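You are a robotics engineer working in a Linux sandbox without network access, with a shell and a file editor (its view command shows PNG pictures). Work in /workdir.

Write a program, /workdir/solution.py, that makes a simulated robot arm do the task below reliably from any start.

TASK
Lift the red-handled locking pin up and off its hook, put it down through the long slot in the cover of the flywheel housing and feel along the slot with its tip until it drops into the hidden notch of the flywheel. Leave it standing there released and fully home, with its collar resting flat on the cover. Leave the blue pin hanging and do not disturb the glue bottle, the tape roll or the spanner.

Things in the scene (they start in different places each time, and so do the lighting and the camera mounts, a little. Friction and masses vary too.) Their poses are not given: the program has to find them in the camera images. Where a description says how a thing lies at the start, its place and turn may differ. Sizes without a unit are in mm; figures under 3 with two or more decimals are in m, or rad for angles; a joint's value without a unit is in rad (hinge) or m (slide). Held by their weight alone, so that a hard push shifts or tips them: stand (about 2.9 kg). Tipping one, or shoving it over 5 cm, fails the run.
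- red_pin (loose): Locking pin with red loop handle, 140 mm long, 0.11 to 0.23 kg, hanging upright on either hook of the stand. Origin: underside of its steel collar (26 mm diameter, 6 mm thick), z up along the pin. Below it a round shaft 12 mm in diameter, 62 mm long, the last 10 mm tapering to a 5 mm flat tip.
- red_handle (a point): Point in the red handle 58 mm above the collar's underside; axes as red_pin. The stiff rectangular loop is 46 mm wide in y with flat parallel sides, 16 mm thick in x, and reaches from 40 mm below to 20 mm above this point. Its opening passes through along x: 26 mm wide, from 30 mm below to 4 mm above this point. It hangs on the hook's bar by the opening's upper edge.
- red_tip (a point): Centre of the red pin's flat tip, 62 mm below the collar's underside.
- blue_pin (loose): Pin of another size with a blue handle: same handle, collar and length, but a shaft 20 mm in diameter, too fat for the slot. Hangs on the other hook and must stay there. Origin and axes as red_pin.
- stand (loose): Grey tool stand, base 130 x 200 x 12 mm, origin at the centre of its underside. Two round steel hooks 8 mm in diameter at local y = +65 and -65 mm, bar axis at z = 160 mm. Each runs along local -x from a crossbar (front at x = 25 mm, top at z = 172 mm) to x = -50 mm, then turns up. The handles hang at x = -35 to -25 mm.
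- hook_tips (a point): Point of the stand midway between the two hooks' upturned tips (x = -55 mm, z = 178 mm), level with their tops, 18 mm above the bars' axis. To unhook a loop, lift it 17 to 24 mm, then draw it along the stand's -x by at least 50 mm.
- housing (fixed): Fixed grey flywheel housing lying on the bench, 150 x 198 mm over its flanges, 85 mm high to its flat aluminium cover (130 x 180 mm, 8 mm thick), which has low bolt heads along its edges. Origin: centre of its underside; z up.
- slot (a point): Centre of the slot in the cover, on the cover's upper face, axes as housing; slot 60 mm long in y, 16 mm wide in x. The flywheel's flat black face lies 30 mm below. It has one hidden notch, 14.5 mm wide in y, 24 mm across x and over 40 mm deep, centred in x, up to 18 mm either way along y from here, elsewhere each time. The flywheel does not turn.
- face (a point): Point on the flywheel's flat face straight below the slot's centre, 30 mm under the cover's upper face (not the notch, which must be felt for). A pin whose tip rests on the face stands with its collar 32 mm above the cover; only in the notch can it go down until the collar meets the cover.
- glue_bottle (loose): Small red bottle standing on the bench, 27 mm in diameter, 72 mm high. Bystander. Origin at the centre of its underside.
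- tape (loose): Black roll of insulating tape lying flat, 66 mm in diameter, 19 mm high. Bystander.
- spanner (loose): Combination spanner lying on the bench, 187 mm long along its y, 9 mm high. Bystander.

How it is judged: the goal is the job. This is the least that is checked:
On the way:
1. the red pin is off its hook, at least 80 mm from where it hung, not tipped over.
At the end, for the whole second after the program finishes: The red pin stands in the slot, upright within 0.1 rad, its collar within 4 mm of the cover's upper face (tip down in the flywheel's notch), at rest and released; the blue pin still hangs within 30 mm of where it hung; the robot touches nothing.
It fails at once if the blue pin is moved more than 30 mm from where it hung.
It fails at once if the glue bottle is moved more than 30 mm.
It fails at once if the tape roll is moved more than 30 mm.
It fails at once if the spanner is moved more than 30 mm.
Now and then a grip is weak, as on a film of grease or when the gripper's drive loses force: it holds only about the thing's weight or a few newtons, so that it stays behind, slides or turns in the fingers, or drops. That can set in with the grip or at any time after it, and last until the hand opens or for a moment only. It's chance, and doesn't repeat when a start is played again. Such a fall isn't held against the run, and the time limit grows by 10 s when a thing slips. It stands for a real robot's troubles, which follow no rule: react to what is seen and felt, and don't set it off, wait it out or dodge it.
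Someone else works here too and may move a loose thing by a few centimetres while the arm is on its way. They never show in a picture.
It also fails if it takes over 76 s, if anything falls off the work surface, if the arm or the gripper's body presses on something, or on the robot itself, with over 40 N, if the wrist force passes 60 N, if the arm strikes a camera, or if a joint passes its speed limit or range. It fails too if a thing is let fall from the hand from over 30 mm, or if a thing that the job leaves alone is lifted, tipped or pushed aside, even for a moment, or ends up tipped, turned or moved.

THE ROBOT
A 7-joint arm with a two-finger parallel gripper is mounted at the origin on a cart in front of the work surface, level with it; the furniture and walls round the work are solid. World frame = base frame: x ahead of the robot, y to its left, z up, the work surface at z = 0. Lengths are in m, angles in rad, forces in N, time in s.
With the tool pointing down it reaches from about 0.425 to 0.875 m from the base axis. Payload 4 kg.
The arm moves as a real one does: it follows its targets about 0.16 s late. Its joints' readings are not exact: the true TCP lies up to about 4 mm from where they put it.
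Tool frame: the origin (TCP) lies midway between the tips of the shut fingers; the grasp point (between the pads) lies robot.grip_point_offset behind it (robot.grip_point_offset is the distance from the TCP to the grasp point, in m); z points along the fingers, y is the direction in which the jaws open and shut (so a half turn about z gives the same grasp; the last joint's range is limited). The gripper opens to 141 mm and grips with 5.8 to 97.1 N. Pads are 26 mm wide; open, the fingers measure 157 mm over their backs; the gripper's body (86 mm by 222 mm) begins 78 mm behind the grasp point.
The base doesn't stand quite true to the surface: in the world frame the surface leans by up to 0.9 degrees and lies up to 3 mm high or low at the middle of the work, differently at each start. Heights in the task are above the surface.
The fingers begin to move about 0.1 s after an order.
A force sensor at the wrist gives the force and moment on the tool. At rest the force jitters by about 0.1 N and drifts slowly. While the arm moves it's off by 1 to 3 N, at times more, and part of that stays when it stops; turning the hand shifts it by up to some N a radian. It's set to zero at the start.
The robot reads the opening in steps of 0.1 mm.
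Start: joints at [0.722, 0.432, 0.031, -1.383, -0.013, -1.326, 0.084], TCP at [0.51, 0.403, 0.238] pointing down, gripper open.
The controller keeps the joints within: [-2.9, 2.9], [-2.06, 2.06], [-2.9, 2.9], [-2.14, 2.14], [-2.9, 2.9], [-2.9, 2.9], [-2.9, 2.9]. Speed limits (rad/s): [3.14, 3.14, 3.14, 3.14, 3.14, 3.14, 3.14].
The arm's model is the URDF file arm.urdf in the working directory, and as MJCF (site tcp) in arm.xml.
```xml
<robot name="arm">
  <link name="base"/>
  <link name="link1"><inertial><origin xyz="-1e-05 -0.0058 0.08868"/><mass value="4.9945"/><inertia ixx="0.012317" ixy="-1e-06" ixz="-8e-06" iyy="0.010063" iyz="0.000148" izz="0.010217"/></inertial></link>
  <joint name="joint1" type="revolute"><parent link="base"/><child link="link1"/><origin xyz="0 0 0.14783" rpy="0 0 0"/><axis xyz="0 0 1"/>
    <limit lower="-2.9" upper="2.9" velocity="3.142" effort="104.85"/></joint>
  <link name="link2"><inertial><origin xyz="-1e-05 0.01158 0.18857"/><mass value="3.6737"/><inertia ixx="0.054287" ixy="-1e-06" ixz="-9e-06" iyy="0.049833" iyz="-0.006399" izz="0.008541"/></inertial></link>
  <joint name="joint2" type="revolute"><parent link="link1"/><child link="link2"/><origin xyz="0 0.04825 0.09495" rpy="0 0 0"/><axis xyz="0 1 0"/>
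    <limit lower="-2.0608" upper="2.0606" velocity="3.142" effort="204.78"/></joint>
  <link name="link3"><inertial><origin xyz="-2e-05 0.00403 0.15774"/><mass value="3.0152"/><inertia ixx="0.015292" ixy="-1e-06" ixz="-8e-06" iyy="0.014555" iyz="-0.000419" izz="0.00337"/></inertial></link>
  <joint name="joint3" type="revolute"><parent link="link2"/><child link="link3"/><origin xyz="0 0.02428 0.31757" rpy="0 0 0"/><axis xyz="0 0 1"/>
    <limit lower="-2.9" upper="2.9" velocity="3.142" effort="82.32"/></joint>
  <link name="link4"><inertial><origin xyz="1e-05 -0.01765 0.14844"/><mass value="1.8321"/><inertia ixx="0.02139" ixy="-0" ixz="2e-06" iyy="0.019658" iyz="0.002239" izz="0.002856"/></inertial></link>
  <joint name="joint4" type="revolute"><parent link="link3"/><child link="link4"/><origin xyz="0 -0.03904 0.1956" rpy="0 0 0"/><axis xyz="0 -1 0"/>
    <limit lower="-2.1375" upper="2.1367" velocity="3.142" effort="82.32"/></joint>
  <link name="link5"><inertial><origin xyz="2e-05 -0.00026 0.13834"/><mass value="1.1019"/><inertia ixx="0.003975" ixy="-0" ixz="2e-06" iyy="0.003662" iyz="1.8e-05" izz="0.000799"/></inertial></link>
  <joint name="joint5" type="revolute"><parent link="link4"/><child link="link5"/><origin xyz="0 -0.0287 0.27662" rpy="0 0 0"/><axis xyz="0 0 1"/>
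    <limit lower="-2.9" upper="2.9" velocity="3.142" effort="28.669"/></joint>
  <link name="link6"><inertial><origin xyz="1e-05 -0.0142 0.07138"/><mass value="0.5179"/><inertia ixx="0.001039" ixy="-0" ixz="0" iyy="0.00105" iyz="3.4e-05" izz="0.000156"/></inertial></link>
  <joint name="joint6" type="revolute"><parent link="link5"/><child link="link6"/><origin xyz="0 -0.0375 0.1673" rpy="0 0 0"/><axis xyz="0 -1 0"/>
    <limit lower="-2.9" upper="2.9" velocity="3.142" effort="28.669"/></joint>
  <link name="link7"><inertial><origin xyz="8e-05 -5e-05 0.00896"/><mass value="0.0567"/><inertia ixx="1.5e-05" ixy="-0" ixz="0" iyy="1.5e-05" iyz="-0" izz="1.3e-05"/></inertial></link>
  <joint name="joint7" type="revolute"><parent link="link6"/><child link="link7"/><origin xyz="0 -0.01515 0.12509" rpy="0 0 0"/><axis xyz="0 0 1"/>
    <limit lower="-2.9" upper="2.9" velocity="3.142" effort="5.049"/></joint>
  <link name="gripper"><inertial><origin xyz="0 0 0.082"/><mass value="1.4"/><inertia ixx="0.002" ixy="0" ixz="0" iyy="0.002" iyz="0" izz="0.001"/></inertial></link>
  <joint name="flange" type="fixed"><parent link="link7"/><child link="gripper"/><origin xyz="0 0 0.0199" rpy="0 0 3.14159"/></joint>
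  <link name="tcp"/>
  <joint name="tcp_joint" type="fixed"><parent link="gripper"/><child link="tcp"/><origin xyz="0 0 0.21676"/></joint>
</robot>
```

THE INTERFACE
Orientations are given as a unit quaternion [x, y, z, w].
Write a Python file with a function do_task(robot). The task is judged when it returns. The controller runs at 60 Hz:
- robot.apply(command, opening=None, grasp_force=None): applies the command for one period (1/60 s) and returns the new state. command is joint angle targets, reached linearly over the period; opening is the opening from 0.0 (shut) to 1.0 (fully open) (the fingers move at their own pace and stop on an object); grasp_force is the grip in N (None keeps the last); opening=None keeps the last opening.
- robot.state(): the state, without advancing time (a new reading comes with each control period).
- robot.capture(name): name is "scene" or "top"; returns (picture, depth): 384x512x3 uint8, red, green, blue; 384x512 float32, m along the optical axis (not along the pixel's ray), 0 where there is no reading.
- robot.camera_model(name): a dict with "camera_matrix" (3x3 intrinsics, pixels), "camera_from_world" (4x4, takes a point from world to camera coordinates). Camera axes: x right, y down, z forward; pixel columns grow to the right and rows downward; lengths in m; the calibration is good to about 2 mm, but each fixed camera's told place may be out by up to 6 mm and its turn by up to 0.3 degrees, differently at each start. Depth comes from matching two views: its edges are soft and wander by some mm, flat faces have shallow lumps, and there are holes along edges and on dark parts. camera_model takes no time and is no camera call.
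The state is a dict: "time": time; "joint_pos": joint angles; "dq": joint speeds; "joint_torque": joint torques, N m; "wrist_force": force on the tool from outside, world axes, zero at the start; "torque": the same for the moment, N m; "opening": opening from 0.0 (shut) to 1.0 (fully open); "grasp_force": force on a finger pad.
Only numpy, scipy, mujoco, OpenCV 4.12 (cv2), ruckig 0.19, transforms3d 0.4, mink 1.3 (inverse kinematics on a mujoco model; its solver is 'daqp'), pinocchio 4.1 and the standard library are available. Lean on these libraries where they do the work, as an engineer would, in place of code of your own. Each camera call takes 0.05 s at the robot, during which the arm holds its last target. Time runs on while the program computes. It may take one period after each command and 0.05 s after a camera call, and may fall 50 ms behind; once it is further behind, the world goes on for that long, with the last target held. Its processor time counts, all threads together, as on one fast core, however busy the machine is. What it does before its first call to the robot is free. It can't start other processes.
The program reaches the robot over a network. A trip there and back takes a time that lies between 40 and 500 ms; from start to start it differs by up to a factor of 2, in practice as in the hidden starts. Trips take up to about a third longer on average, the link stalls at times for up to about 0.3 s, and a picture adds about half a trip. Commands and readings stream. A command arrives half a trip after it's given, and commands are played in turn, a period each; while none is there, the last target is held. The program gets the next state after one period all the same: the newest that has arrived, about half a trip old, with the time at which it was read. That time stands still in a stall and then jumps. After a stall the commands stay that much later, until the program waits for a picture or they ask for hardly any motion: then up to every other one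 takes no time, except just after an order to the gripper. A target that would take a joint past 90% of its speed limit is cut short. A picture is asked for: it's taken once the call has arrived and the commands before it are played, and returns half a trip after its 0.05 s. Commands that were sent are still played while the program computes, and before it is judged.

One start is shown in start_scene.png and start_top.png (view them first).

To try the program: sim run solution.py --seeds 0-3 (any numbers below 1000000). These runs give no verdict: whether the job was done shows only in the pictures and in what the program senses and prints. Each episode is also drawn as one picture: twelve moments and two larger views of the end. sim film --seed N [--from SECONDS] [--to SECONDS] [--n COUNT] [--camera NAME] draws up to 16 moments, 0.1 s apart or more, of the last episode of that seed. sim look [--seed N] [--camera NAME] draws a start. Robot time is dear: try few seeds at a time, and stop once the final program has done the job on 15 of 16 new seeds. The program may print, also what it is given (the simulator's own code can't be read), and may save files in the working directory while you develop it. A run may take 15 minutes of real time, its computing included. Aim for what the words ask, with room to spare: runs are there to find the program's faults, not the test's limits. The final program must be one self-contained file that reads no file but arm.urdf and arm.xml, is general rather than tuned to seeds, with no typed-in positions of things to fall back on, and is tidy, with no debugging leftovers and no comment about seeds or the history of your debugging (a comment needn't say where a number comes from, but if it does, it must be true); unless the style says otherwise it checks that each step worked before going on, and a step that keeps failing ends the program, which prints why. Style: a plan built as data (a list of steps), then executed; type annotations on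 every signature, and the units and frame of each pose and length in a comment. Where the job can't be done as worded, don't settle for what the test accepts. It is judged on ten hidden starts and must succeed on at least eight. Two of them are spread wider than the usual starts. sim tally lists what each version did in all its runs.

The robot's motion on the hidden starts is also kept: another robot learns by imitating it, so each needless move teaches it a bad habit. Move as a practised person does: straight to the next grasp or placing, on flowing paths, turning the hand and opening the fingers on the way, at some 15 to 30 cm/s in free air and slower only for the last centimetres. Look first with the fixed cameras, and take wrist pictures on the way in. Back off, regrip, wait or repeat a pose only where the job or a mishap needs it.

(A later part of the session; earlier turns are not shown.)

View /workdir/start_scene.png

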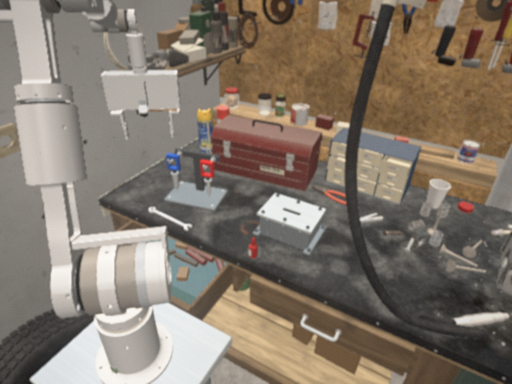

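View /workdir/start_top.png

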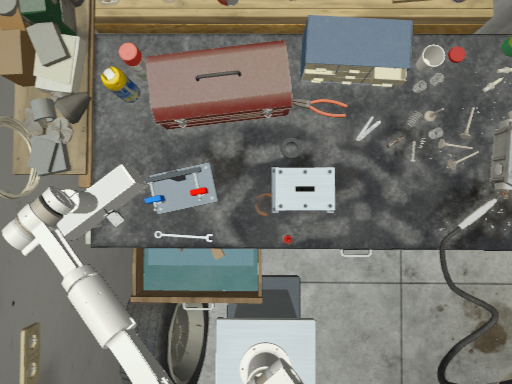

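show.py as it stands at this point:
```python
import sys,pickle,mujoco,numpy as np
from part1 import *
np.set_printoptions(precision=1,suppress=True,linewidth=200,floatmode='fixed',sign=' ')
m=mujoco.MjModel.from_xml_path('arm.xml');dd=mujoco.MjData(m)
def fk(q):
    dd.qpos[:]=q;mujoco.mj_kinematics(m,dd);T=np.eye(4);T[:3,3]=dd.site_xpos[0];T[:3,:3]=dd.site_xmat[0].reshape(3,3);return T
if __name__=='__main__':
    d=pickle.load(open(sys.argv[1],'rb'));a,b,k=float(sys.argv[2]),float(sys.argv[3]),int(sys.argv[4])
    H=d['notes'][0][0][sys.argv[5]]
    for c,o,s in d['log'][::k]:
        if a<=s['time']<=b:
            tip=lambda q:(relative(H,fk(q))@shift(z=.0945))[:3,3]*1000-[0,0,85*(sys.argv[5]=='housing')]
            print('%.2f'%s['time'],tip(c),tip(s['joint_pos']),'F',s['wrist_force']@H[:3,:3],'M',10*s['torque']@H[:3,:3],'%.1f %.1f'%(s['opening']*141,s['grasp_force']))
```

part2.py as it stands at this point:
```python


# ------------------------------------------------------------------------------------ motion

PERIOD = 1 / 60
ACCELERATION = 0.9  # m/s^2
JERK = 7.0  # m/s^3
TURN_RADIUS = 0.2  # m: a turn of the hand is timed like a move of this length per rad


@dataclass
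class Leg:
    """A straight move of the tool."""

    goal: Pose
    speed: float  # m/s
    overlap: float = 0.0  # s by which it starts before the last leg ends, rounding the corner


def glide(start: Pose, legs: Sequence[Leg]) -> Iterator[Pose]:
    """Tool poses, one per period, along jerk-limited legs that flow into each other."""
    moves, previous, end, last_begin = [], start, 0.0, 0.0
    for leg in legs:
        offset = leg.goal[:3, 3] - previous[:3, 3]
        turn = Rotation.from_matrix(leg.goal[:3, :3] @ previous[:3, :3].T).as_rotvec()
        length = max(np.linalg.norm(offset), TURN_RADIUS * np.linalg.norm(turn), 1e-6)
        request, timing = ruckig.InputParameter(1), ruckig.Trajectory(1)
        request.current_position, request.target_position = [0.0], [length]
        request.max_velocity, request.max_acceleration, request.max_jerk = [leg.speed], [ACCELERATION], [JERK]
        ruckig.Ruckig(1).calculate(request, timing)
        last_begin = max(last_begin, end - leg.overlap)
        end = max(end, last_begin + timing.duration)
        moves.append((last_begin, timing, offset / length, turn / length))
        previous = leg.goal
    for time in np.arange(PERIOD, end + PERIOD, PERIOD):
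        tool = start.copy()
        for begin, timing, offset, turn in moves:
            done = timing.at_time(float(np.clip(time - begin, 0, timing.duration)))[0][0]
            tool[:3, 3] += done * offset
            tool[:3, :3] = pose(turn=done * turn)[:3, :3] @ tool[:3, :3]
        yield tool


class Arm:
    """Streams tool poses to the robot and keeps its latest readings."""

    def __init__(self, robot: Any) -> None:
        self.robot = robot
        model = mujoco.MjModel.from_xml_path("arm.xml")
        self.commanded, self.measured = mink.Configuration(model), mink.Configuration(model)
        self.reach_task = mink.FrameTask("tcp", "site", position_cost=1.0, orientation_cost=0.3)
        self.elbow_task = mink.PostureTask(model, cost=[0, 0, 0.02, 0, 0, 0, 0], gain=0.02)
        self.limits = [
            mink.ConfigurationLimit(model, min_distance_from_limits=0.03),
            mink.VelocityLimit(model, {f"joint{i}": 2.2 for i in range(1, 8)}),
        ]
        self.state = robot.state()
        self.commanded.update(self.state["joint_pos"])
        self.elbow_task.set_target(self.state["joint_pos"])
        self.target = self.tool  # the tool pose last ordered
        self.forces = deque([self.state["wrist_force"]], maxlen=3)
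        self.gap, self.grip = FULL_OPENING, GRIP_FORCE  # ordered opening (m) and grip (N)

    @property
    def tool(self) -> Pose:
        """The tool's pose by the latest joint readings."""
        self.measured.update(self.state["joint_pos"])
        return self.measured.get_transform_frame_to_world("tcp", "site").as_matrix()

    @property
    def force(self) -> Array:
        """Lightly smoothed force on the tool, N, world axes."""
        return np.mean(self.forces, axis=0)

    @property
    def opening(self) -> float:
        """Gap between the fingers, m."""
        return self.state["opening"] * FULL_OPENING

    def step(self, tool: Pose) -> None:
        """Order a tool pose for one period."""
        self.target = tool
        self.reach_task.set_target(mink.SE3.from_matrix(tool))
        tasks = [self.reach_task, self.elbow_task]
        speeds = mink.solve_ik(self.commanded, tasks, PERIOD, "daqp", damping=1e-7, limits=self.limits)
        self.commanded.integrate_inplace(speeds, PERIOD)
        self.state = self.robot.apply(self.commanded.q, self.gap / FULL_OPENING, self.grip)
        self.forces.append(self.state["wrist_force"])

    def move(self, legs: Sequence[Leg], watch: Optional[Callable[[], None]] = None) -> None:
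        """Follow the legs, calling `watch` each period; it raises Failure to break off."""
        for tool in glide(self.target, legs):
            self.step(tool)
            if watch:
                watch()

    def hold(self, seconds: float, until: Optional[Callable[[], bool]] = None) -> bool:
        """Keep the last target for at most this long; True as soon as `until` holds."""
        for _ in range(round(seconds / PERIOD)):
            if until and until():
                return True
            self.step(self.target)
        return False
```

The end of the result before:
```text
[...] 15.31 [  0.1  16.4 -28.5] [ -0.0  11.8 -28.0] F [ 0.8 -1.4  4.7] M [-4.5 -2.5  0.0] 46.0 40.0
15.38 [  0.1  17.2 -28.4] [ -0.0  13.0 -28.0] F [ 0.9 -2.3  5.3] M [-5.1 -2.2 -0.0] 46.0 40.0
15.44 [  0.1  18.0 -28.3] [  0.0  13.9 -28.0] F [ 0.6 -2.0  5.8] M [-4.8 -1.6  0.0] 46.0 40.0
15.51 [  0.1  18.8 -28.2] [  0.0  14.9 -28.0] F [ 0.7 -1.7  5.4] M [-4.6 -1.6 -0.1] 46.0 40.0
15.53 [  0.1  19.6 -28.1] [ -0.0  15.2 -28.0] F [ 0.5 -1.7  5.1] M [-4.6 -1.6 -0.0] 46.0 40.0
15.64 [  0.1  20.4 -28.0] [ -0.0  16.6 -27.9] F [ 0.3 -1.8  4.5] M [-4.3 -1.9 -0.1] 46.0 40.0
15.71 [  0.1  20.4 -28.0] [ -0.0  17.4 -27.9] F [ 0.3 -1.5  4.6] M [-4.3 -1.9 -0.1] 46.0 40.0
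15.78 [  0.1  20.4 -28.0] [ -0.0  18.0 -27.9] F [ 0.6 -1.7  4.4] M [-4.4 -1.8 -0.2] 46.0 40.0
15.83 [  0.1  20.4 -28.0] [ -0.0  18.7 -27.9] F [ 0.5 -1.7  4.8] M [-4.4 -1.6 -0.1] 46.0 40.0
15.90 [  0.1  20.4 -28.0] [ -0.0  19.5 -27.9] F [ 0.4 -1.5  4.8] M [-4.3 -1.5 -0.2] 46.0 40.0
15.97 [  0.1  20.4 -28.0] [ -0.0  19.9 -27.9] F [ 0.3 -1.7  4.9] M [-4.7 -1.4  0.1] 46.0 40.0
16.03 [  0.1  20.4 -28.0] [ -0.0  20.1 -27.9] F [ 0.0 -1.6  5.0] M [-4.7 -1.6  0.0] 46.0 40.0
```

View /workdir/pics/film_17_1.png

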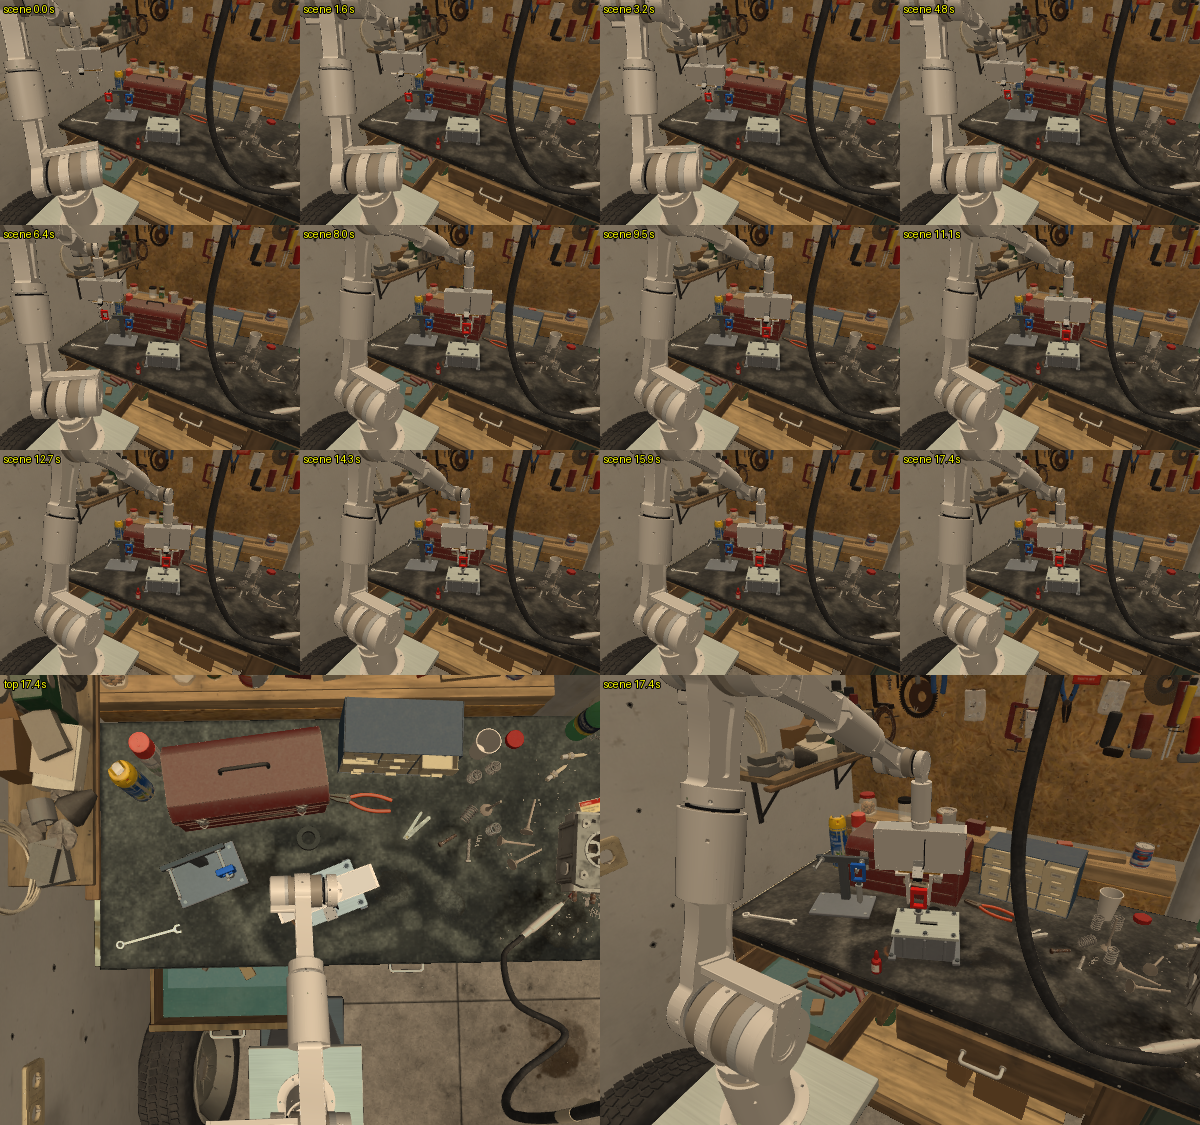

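```bash
cd /workdir; cat > t3.py <<'E'
from show import *
import time
d=pickle.load(open(sys.argv[1],'rb'));F,pin,C=d['notes'][0];C=dict(top=Camera(*C[0]),scene=Camera(*C[1]))
G=shift(z=.044-.0115)@pose(turn=(np.pi,0,0));T=[]
for n,i,s,p in d['pics']:
    v=View(C[n],*p);h=fk(s['joint_pos']);held=s['opening']<.35
    g=h@np.linalg.inv(G) if held else pin
    P=HandlePatch(v,handle_of(g),h if held else None);t=time.process_time()
    f,mis=fit_pin([P],g,(.003,.003,.008,0,.1,0));print(n,s['time'],relative(g,f@shift(z=.048))[:3,3]*1000-[0,0,48],relative(g,f)[0,2].round(3),round(mis,3),time.process_time()-t)
    if not held: st,k=fit_stand([v],F['stand']@planar(.004,.004,.05));print('  stand',relative(F['stand'],st)[:3,3]*1000,yaw_of(relative(F['stand'],st)),k)
    x,y=P.corner;R=lambda a:cv2.resize(a,(240,240),interpolation=cv2.INTER_CUBIC);g3=lambda a:np.dstack([np.clip(a*255,0,255).astype('u1')]*3)
    T.append(np.vstack([R(v.picture[y-15:y+55,x-15:x+55,::-1]),R(v.picture[y:y+40,x:x+40,::-1]),g3(R(P.seen)),g3(R(P.expected(f)))]))
cv2.imwrite('pics/a.png',np.hstack(T))
E
python t3.py data/r_874658.pkl
```

View /workdir/pics/a.png

```text
top 0.1333 [ 0.5  1.0 -2.3] -0.067 0.036 0.010875303999999808
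  stand [-0.1 -0.2 -0.0] 0.000702653893692198 76
scene 0.3167 [ 1.1  0.2 -0.1] 0.034 0.041 0.006378481000000047
  stand [-0.9 -0.2  0.0] -0.007665879783110655 90
scene 1.675 [ 2.3  0.6 -1.0] 0.03 0.045 0.005780845999999951
  stand [-0.7 -0.2  0.0] -0.00659253906589599 91
top 1.8583 [-3.8  0.1 -8.4] -0.116 0.648 0.01183063299999998
  stand [-0.3  0.1  0.0] 0.004655953008102227 64
scene 3.9583 [ 2.0 -0.7 -0.0] 0.06 0.069 0.005978108999999954
scene 4.9167 [ 0.8 -0.9 -0.7] 0.066 0.064 0.007947214999999952
scene 8.5083 [ 2.1  4.0 -2.2] 0.032 0.025 0.007623277999999845
top 8.6917 [ 0.0  3.7 -2.5] -0.015 1.0 0.013936791999999976
```

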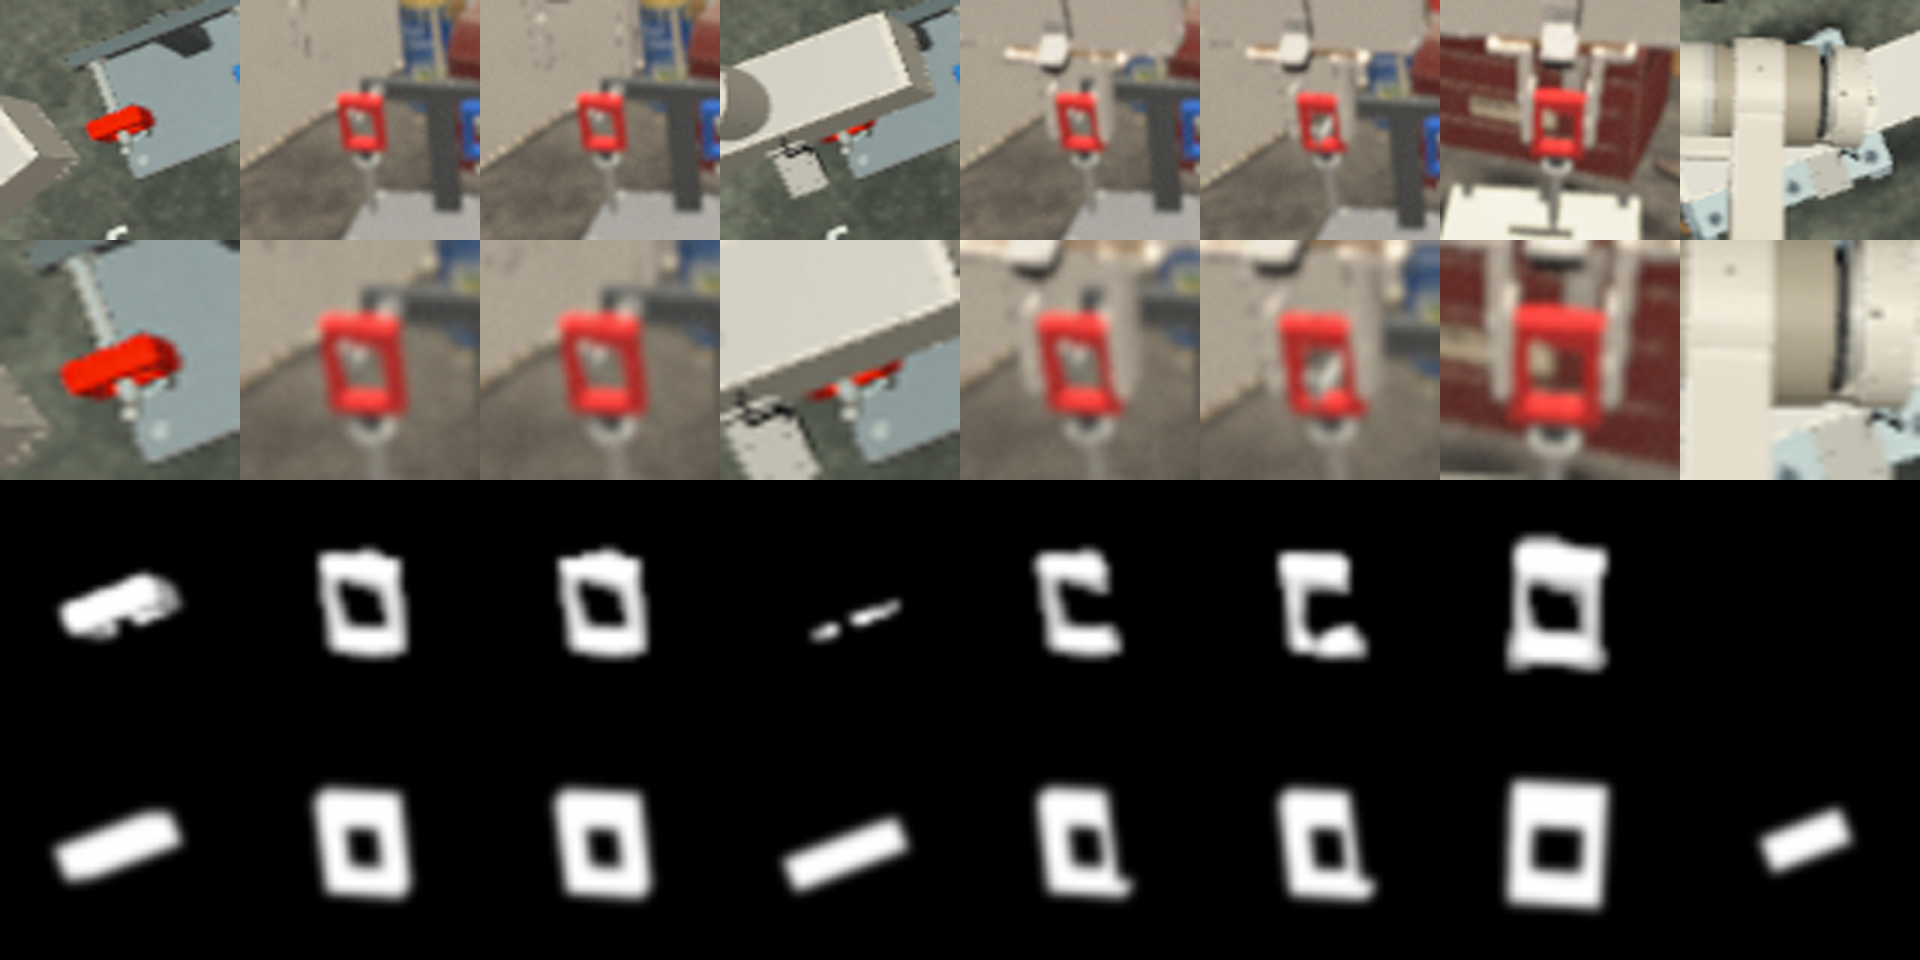

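```bash
cd /workdir; python - <<'E'
s=open('part2.py').read()
s=s.replace("TURN_RADIUS =","GRIP_FORCE = 50.0  # N\nTURN_RADIUS =")
open('part2.py','w').write(s)
E
cat > part3.py <<'E'


# --------------------------------------------------------------------------- state of the job

GRASP_HEIGHT = 0.044  # m up the pin from its collar
APPROACH_GAP = 0.080  # m between the fingers as they pass over the handle
HOVER = 0.066  # m back along the tool from a grasp: the fingertips clear the handle
LIFT = 0.020  # m up: centres the loop's opening on the hook's upturned end
DRAWN_X = -0.088  # m, stand frame: the loop is clear of the hook
CARRY_HEIGHT, ENTRY_HEIGHT = 0.045, 0.022  # m, tip above the cover
SWEEP_START, SWEEP_END = 0.018, 0.023  # m along the slot from its centre
TIP_PLAY = 0.0045  # m that the flat tip travels from the notch's edge to its middle


@dataclass
class Job:
    """What is known about the scene. Poses are in the world frame, m, unless noted."""

    arm: Arm
    first_views: dict[str, View] = field(default_factory=dict)
    bench: Pose = field(default_factory=pose)
    stand: Pose = field(default_factory=pose)
    slot: Pose = field(default_factory=pose)  # centre of the slot on the cover, z straight up
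    pin: Pose = field(default_factory=pose)  # where the pin was last seen
    grip: Pose = field(default_factory=pose)  # the tool in the pin's frame
    twist: float = 0.0  # rad: the pin's heading in the slot's frame while it is put in
    sweep: float = 1.0  # direction along the slot's y in which to feel
    tare: Array = field(default_factory=lambda: np.zeros(3))  # N, world: force with the pin free

    def look(self, name: str) -> View:
        """A new picture, with the camera's corrected mount."""
        view = View(self.first_views[name].camera, *self.arm.robot.capture(name))
        self.arm.state = self.arm.robot.state()
        return view

    def grip_at(self, pitch: float = 0.0, roll: float = 0.0) -> Pose:
        """Tool in the pin's frame, leaning by `pitch` about the jaws' axis, turned by `roll` (rad)."""
        upright = pose((0, 0, GRASP_HEIGHT), (0, 0, roll)) @ pose(turn=(0, pitch, 0)) @ pose(turn=(np.pi, 0, 0))
        return upright @ shift(z=self.arm.robot.grip_point_offset)

    def tool_for(self, tip: ArrayLike) -> Pose:
        """Tool pose that holds the pin upright with its tip here (m, slot frame)."""
        return self.slot @ pose(tip, (0, 0, self.twist)) @ shift(z=SHAFT_LENGTH) @ self.grip

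    def tip_for(self, tool: Pose) -> Array:
        """The held pin's tip (m, slot frame) for a tool pose."""
        return carry_points(relative(self.slot, tool @ np.linalg.inv(self.grip)), (0, 0, -SHAFT_LENGTH))

    @property
    def tip(self) -> Array:
        """The held pin's tip by the joint readings, m, slot frame."""
        return self.tip_for(self.arm.tool)

    @property
    def touch(self) -> Array:
        """Contact force on the pin, N, slot axes."""
        return (self.arm.force - self.tare) @ self.slot[:3, :3]

    def watch_grip(self) -> None:
        """Break off if the fingers have shut on nothing."""
        if self.arm.opening < HANDLE_WIDTH - 0.006:
            raise Failure("the pin has left the fingers", "search")

    def watch_force(self, limit: float, resume: str) -> None:
        """Break off, and stop pressing, if the contact force passes `limit` (N)."""
        if np.linalg.norm(self.touch) > limit:
            self.arm.move([Leg(self.arm.tool, 0.3)])
            raise Failure("the hand met something on its way", resume)


def see_hanging_pin(job: Job, views: Sequence[View], hook_y: float) -> None:
    """Measure where along the hook at `hook_y` (m, stand frame) the red pin hangs."""
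    guess = pose(carry_points(job.stand, (HANG_X, hook_y, HANG_Z)), (0, 0, yaw_of(job.stand)))
    patches = [HandlePatch(view, handle_of(guess)) for view in views]
    job.pin, misfit = fit_pin([p for p in patches if p.red_pixels > 40] or patches, guess, (0.006, 0.003, 0.0005, 0, 0, 0))
    job.grip, job.twist = job.grip_at(), 0.0
    print('DBG hang',relative(job.stand,job.pin)[:3,3]*1000,round(misfit,2))
    if misfit > 0.4:
        raise Failure("the red handle does not show on its hook", "search")


def see_held_pin(job: Job) -> float:
    """Look at the pin in the fingers and correct the grip if it has slipped.

    Returns how far it has slid out along its own axis, m; 0 if it has not moved.
    """
    view = job.look("scene")
    tool = job.arm.tool
    believed = tool @ np.linalg.inv(job.grip)
    patches = [HandlePatch(view, handle_of(believed), tool)]
    _, misfit = fit_pin(patches, believed, (0.0003, 0.002, 0.0003, 0, 0, 0))
    spread = (0.002, 0.002, 0.02, 0, 0.2, 0)
    seen, best = fit_pin(patches, believed, spread)
    if best > 0.12:
        for slide, lean in product((-0.025, 0.0, 0.025), (-0.5, 0.0, 0.5)):
            guess = believed @ pose((0, 0, GRASP_HEIGHT), (0, lean, 0)) @ shift(z=slide - GRASP_HEIGHT)
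            seen, best = min((seen, best), fit_pin(patches, guess, spread), key=lambda fit: fit[1])
    change = relative(believed, seen)
    moved = handle_of(change) - (0, 0, HANDLE_MIDDLE)
    lean = float(np.arctan2(change[0, 2], change[2, 2]))
    print('DBG held %.2f'%job.arm.state['time'],moved*1000,'lean %.2f misfit %.2f -> %.2f'%(lean,misfit,best),patches[0].red_pixels)
    job.watch_grip()
    turned = abs(lean) > 0.12
    if best > 0.35 or best > 0.7 * misfit or (abs(moved[2]) < 0.004 and not turned):
        job.pin = believed
        return 0.0
    change = pose((moved[0] * turned, 0, moved[2] + HANDLE_MIDDLE), (0, lean * turned, 0)) @ shift(z=-HANDLE_MIDDLE)
    job.pin, job.grip = believed @ change, relative(change, job.grip)
    return float(-moved[2])


def sink(job: Job, floor: float, firm: Callable[[float], float], aim_y: Optional[float] = None) -> bool:
    """Lower the tip towards height `floor`, giving way sideways; True if it lands on something.

    `firm` gives, for a tip height, the force (N) that counts as a landing. The tip also moves
    over to `aim_y`. Heights and `aim_y` in m, slot frame.
    """
    heights = (-0.060, -0.054, -0.040, -0.034, -0.028, -0.020, -0.010, -0.004, 0.003, 0.012)
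    speeds = (0.012, 0.040, 0.040, 0.014, 0.012, 0.050, 0.050, 0.022, 0.022, 0.080)  # m/s: slow at each level
    goal, speed = job.tip_for(job.arm.target), 0.0
    sidestep = 0.0 if aim_y is None else aim_y - goal[1]
    for _ in range(round(6.0 / PERIOD)):
        tip, touch = job.tip, job.touch
        job.watch_grip()
        if touch[2] > firm(tip[2]):
            for goal[2] in np.linspace(goal[2], tip[2] - 0.0005, 4)[1:]:
                job.arm.step(job.tool_for(goal))
            return True
        if tip[2] < floor:
            return False
        speed = min(np.interp(goal[2], heights, speeds), max(speed, 0.01) + ACCELERATION * PERIOD)
        if tip[2] - goal[2] < 0.003 + 0.3 * speed:  # never far ahead of the last reading
            goal[2] -= speed * PERIOD
        stride = np.clip(sidestep, -0.0005, 0.0005)
        sidestep -= stride
        goal[1] += stride
        goal[:2] += 0.003 * PERIOD * (touch[:2] - np.clip(touch[:2], -0.8, 0.8))
        job.arm.step(job.tool_for(goal))
    raise Failure("the pin does not go down", "regrip")


def slide(job: Job) -> Array:
    """Draw the tip along the face, pressing lightly; returns where it lost it (m, slot frame)."""
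    goal, edge = job.tip_for(job.arm.target), job.tip
    face, speed, turns = edge[2], 0.0, 0
    for tick in range(round(14.0 / PERIOD)):
        tip, touch = job.tip, job.touch
        job.watch_grip()
        if touch[2] > 1.5:
            edge = np.array([tip[0], tip[1], face])
        if (touch[2] < 0.8 and tick > 10) or tip[2] < face - 0.002:
            return edge
        face += np.clip(tip[2] - face, -1e-5, 1e-5)
        if job.sweep * tip[1] > SWEEP_END or -job.sweep * touch[1] > 3.0 + 0.7 * touch[2]:
            job.sweep, speed, turns = -job.sweep, 0.0, turns + 1
            if turns > 1:
                break
        speed = min(0.016, speed + 0.08 * PERIOD)
        goal[0] += 0.002 * PERIOD * (touch[0] - np.clip(touch[0], -1.0, 1.0))
        goal[1] += job.sweep * speed * PERIOD
        goal[2] += 0.3 * (tip[2] - 0.001 * (1 - touch[2] / 7.0) - goal[2])
        job.arm.step(job.tool_for(goal))
    raise Failure("no notch was felt along the slot", "regrip")


# ------------------------------------------------------------------------------------- steps


def survey(job: Job) -> None:
    """Find the stand, the red pin and the slot with the fixed cameras."""
    robot = job.arm.robot
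    for name in ("top", "scene"):
        model = robot.camera_model(name)
        job.first_views[name] = View(Camera(model["camera_matrix"], model["camera_from_world"]), *robot.capture(name))
    views = list(job.first_views.values())
    spotted = spot_stand(views, pose())
    if spotted is None:
        raise Failure("no stand with the red pin on it is in sight", "survey")
    frames = adjust(views, job.arm.tool, spotted[0], spot_housing(views[0]))
    job.bench, job.stand = frames["bench"], frames["stand"]
    job.slot = pose(carry_points(frames["housing"], (0, 0, COVER_TOP)), (0, 0, yaw_of(frames["housing"])))
    see_hanging_pin(job, views, spotted[1])
    REC.notes.append((frames,job.pin,[(v.camera.matrix,v.camera.from_world) for v in views])) #DBG


def approach(job: Job) -> None:
    """Bring the fingers over the hanging handle and check that it is still there."""
    job.arm.gap = APPROACH_GAP
    job.arm.move([Leg(job.pin @ job.grip @ shift(z=-HOVER), 0.28)])
    patch = HandlePatch(job.look("scene"), handle_of(job.pin))
    seen, misfit = fit_pin([patch], job.pin, (0.01, 0.01, 0, 0, 0, 0))
    print('DBG hover',relative(job.pin,seen)[:3,3]*1000,round(misfit,2))
    if misfit > 0.25 or np.linalg.norm(relative(job.pin, seen)[:3, 3]) > 0.006:
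        raise Failure("the pin has been moved", "relocate")


def grasp(job: Job) -> None:
    """Go down round the handle and shut the fingers on its flat sides."""
    arm = job.arm
    job.tare = arm.force
    arm.move([Leg(job.pin @ job.grip, 0.13)], lambda: job.watch_force(10.0, "search"))
    arm.gap = 0.0
    arm.hold(1.2, until=lambda: arm.state["grasp_force"] > 0.5 * GRIP_FORCE or arm.opening < HANDLE_WIDTH + 0.0005)
    arm.hold(0.05)
    print('DBG grasp %.2f'%arm.state['time'],round(arm.opening,4),round(arm.state['grasp_force'],1),job.touch)
    if abs(arm.opening - HANDLE_WIDTH) > 0.003:
        raise Failure("the fingers did not shut on the handle", "search")


def lift(job: Job) -> None:
    """Raise the loop off the hook's bar and check that the pin came along."""
    arm = job.arm
    hanging = job.pin
    raised = hanging @ shift(x=0.001, z=LIFT) @ job.grip
    arm.move([Leg(raised, 0.1)], lambda: job.watch_force(20.0, "search"))
    arm.hold(0.6, until=lambda: arm.tool[2, 3] > raised[2, 3] - 0.008)
    slid = see_held_pin(job)
    if slid > 0:
        arm.move([Leg(shift(z=-max(LIFT - slid - 0.004, 0.0)) @ raised, 0.05)])
        let_go(job, APPROACH_GAP)
        job.pin, job.grip = hanging, job.grip_at()
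        raise Failure("the pin stayed behind on its hook", "grasp")


def unhook_and_carry(job: Job) -> None:
    """Draw the loop off the hook and carry the pin round the stand to the slot's nearer end."""
    start = carry_points(np.linalg.inv(job.stand), job.pin[:3, 3])
    drawn = pose(job.stand[:3, 0] * (1, 1, 0) * (DRAWN_X - start[0])) @ job.arm.target
    rise = CARRY_HEIGHT - job.tip_for(drawn)[2]
    legs = [Leg(drawn, 0.14), Leg(shift(z=rise) @ drawn, 0.25, overlap=0.28)]
    job.sweep = -np.sign(job.tip_for(drawn)[1])
    entry = np.array([0, -job.sweep * SWEEP_START, ENTRY_HEIGHT])

    # Stand frame, m: pass the stand's corners wherever the straight way would brush it.
    here, there = np.array([DRAWN_X, start[1]]), carry_points(relative(job.stand, job.slot), entry)[:2]
    for corner_x in (DRAWN_X - 0.005, 0.07):
        way = np.linspace(here, there, 100)
        if ((abs(way[:, 0]) < 0.082) & (abs(way[:, 1]) < 0.125)).any():
            here = np.array([corner_x, 0.14 * np.sign(there[1])])
            offset = job.stand[:3, :2] @ (here - (DRAWN_X, start[1]))
            legs.append(Leg(shift(*offset[:2], rise) @ drawn, 0.25, overlap=0.4))
    legs.append(Leg(job.tool_for((*entry[:2], CARRY_HEIGHT)), 0.28, overlap=0.4))
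    legs.append(Leg(job.tool_for(entry), 0.1, overlap=0.35))

    def watch() -> None:
        job.watch_grip()
        job.watch_force(10.0, "search")

    job.arm.move(legs, watch)


def lower(job: Job) -> None:
    """Check the pin in the hand, then put its tip through the slot until it meets the flywheel."""
    arm = job.arm
    entry = job.tip_for(arm.target)
    arm.hold(0.15)
    if see_held_pin(job):
        arm.move([Leg(job.tool_for(entry), 0.15)], job.watch_grip)
        arm.hold(0.3)
    arm.hold(0.05)
    job.tare = arm.force
    for across in (0.0, 0.008, -0.008, 0.016, -0.016):
        if across:
            above = np.array([across, entry[1] * 0.8, job.tip[2] + 0.005])
            arm.move([Leg(shift(z=0.005) @ arm.target, 0.05), Leg(job.tool_for(above), 0.05, overlap=0.1)])
            arm.hold(0.2)
        landed = sink(job, -FACE_DEPTH - 0.012, lambda height: 6.0 if height > -0.022 else 2.2)
        print('DBG lower %.2f'%arm.state['time'],landed,job.tip*1000,job.touch)
        if not landed or job.tip[2] < -FACE_DEPTH / 2:
            return
    raise Failure("the tip does not find the slot")


def feel(job: Job) -> None:
    """Feel along the slot until the tip drops into the notch."""
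    for _ in range(12):
        if job.tip[2] < -FACE_DEPTH - 0.011:
            return
        edge = slide(job)
        r=sink(job, -FACE_DEPTH - 0.012, lambda height: 2.5 if height > edge[2] - 0.0012 else 10.0, edge[1] + job.sweep * TIP_PLAY)
        print('DBG feel %.2f'%job.arm.state['time'],edge*1000,r,job.tip*1000,job.touch)
    raise Failure("the tip does not drop into the notch", "regrip")


def seat(job: Job) -> None:
    """Push the pin down until its collar meets the cover, and see that it has."""
    landed = sink(job, -SHAFT_LENGTH - 0.008, lambda height: 5.0 if height < 0.006 - SHAFT_LENGTH else 12.0)
    print('DBG seat %.2f'%job.arm.state['time'],landed,job.tip*1000,job.touch)
    see_held_pin(job)
    if job.tip[2] > 0.008 - SHAFT_LENGTH:
        raise Failure("the collar is not down on the cover", "regrip")


def let_go(job: Job, gap: float) -> None:
    """Open the fingers to `gap` (m) and wait until they are off the handle."""
    job.arm.gap = gap
    if not job.arm.hold(2.0, until=lambda: job.arm.opening > min(gap - 0.001, HANDLE_WIDTH + 0.008)):
        raise Failure("the fingers do not open")


def release(job: Job) -> None:
    """Let go and draw the hand off the handle."""
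    let_go(job, APPROACH_GAP)
    job.arm.move([Leg(job.arm.target @ shift(z=-HOVER - 0.015), 0.2)])


def confirm(job: Job) -> None:
    """See that the free pin stands upright with its collar on the cover."""
    job.arm.hold(0.1)
    home = job.slot @ pose((0, relative(job.slot, job.pin)[1, 3], 0), (0, 0, job.twist))
    seen, misfit = fit_pin([HandlePatch(job.look("scene"), handle_of(home))], home, (0.002, 0.004, 0.01, 0, 0, 0.1))
    print('DBG home',relative(home,seen)[:3,3]*1000,round(misfit,2))
    if misfit < 0.25 and relative(home, seen)[2, 3] > 0.008:
        raise Failure("the pin is not home", "search")


def search(job: Job) -> None:
    job.arm.hold(1.0);job.look('scene');job.look('top')
    raise Failure("todo")


def relocate(job: Job) -> None:
    """Find the stand and the hanging pin again."""
    views = [job.look("scene"), job.look("top")]
    spotted = spot_stand(views, job.bench)
    if spotted is None:
        raise Failure("the red pin is not on the stand", "search")
    job.stand, agreeing = fit_stand(views, spotted[0])
    print('DBG reloc',agreeing)
    if agreeing < 50:
        raise Failure("the stand's base cannot be made out", "search")
    see_hanging_pin(job, views[:1], spotted[1])


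def regrip(job: Job) -> None:
    job.look('scene')
    raise Failure("todo")
E
cat > part4.py <<'E'


# -------------------------------------------------------------------------------------- plan


@dataclass(frozen=True)
class Step:
    name: str
    action: Callable[[Job], None]  # raises Failure if it did not work
    then: Optional[str]  # the step that follows; None ends the job
    tries: int = 4


PLAN = [
    Step("survey", survey, then="approach"),
    Step("approach", approach, then="grasp"),
    Step("grasp", grasp, then="lift"),
    Step("lift", lift, then="carry"),
    Step("carry", unhook_and_carry, then="lower"),
    Step("lower", lower, then="feel"),
    Step("feel", feel, then="seat"),
    Step("seat", seat, then="release"),
    Step("release", release, then="confirm"),
    Step("confirm", confirm, then=None),
    # Reached only after a mishap.
    Step("relocate", relocate, then="approach"),
    Step("regrip", regrip, then="lower"),
    Step("search", search, then=None),
]


def do_task(robot: Any) -> None:
    """Execute PLAN. A step that keeps failing ends the job, with the reason printed."""
    np.set_printoptions(precision=1,suppress=True) #DBG
    job = Job(Arm(robot))
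    steps = {step.name: step for step in PLAN}
    failures = dict.fromkeys(steps, 0)
    name: Optional[str] = PLAN[0].name
    while name is not None:
        step = steps[name]
        try:
            step.action(job)
            name = step.then
        except Failure as failure:
            failures[name] += 1
            if failure.resume is None or failures[name] >= step.tries:
                print(f"Giving up at step '{name}': {failure}.")
                return
            print(f"Step '{name}': {failure}; going on with '{failure.resume}'.")
            print('DBG t',job.arm.state['time'])
            name = failure.resume
    print("The pin is home in the notch and released.")
E
cat part1.py part2.py part3.py part4.py rec.py > dev.py; sim run dev.py --seeds 0-3
```

```text
seed 0: ran (13.76 s, 0.41 s of it while the program computed)
  peaks (forces smoothed over 0.04 s; joint_speed as a share of its limit): {'wrist_N': 12.52, 'joint_speed': 0.16}
  printed:
    DBG hang [-28.4 -66.7 103.4] 0.06
    DBG hover [3.8 1.2 0. ] 0.07
    DBG grasp 3.58 0.0459 50.0 [-0.9  0.3  0.4]
    DBG held 4.31 [ 3.6 -3.2 -2.9] lean 0.15 misfit 0.18 -> 0.17 64
    DBG held 7.26 [ 3.9 -0.3 -0.5] lean 0.06 misfit 0.35 -> 0.35 60
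    DBG lower 9.85 False [  4.2  17.8 -42.6] [-0.   0.2  0.3]
    DBG seat 10.78 True [  4.5  17.6 -63. ] [-0.1  0.8  8. ]
    DBG held 10.97 [ 9.   0.4 -6.2] lean 0.03 misfit 0.23 -> 0.22 70
    DBG home [ 4.6  3.2 -1.8] 0.34
    The pin is home in the notch and released.
    data/r_412144.pkl
seed 1: ran (14.63 s, 0.06 s of it while the program computed)
  peaks (forces smoothed over 0.04 s; joint_speed as a share of its limit): {'wrist_N': 12.8, 'joint_speed': 0.16}
  printed:
    DBG hang [-28.2  64.4 103.4] 0.06
    DBG hover [5.1 1.5 0. ] 0.04
    DBG grasp 2.80 0.0459 50.0 [-0.6  0.3  0.3]
    DBG held 3.58 [ 1.  -0.4  0.1] lean 0.10 misfit 0.08 -> 0.07 85
    DBG held 6.47 [0.4 0.1 0.8] lean 0.13 misfit 0.04 -> 0.03 162
    DBG lower 8.47 True [  0.8  18.6 -30.6] [0.1 1.2 6.2]
    DBG feel 10.89 [  0.5  -1.5 -30.9] False [  2.5  -7.6 -42.9] [-0.2  0.7  0.4]
    DBG seat 11.76 True [  3.5  -6.4 -62.6] [-1.4  0.9  9.4]
    DBG held 11.96 [0.8 2.5 1.3] lean 0.07 misfit 0.05 -> 0.05 144
    DBG home [0.5 2.2 3.9] 0.03
    The pin is home in the notch and released.
    data/r_874658.pkl
seed 2: ran (13.97 s, 0.27 s of it while the program computed)
  peaks (forces smoothed over 0.04 s; joint_speed as a share of its limit): {'wrist_N': 13.03, 'joint_speed': 0.16}
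  printed:
    DBG hang [-28.5 -66.  102.9] 0.07
    DBG hover [2.8 1.7 0. ] 0.06
    DBG grasp 3.58 0.0459 49.9 [-0.8  0.6  1.3]
    DBG held 4.29 [ 2.  -1.1 -1. ] lean 0.11 misfit 0.14 -> 0.14 85
    DBG held 6.81 [ 3.1 -0.9  0.9] lean 0.08 misfit 0.06 -> 0.04 140
    DBG lower 8.72 True [  0.6  17.8 -30.4] [-0.3  0.4  6.8]
    DBG feel 10.22 [  0.5  13.5 -30.7] False [  0.4   9.  -42.4] [ 0.6 -0.1  0.1]
    DBG seat 11.07 True [  0.7   8.7 -62.3] [-0.4  0.8  8.5]
    DBG held 11.25 [ 3.1 -0.3 -1.2] lean 0.09 misfit 0.14 -> 0.13 91
    DBG home [ 3.9  4.3 -3.3] 0.11
    The pin is home in the notch and released.
    data/r_262032.pkl
seed 3: ran (14.84 s, 0.17 s of it while the program computed)
  peaks (forces smoothed over 0.04 s; joint_speed as a share of its limit): {'wrist_N': 13.94, 'joint_speed': 0.24}
  printed:
    DBG hang [-30.3 -65.7 103. ] 0.1
    DBG hover [2.7 2.3 0. ] 0.11
    DBG grasp 3.00 0.0459 50.0 [0.6 2.  0.9]
    DBG held 3.66 [ 3.1 -0.8 -0.1] lean 0.06 misfit 0.18 -> 0.17 76
    DBG held 6.89 [0.6 0.  2.9] lean 0.02 misfit 0.10 -> 0.09 157
    DBG lower 8.96 True [ -0.   17.8 -31.8] [-0.   0.7  5.5]
    DBG feel 11.06 [ -0.6   0.9 -32.1] False [  1.2  -4.3 -42.1] [-0.2  0.2  0.3]
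    DBG seat 12.07 True [  0.1  -3.9 -63.7] [0. 1. 8.]
    DBG held 12.27 [ 1.8 -1.5  0.8] lean 0.03 misfit 0.12 -> 0.12 122
    DBG home [ 1.9  1.7 -1.2] 0.07
    The pin is home in the notch and released.
    data/r_882622.pkl
seed 0 drawn, picture: /workdir/pics/film_21_0.png
seed 1 drawn, picture: /workdir/pics/film_21_1.png
seed 2 drawn, picture: /workdir/pics/film_21_2.png
seed 3 drawn, picture: /workdir/pics/film_21_3.png
4 run
```

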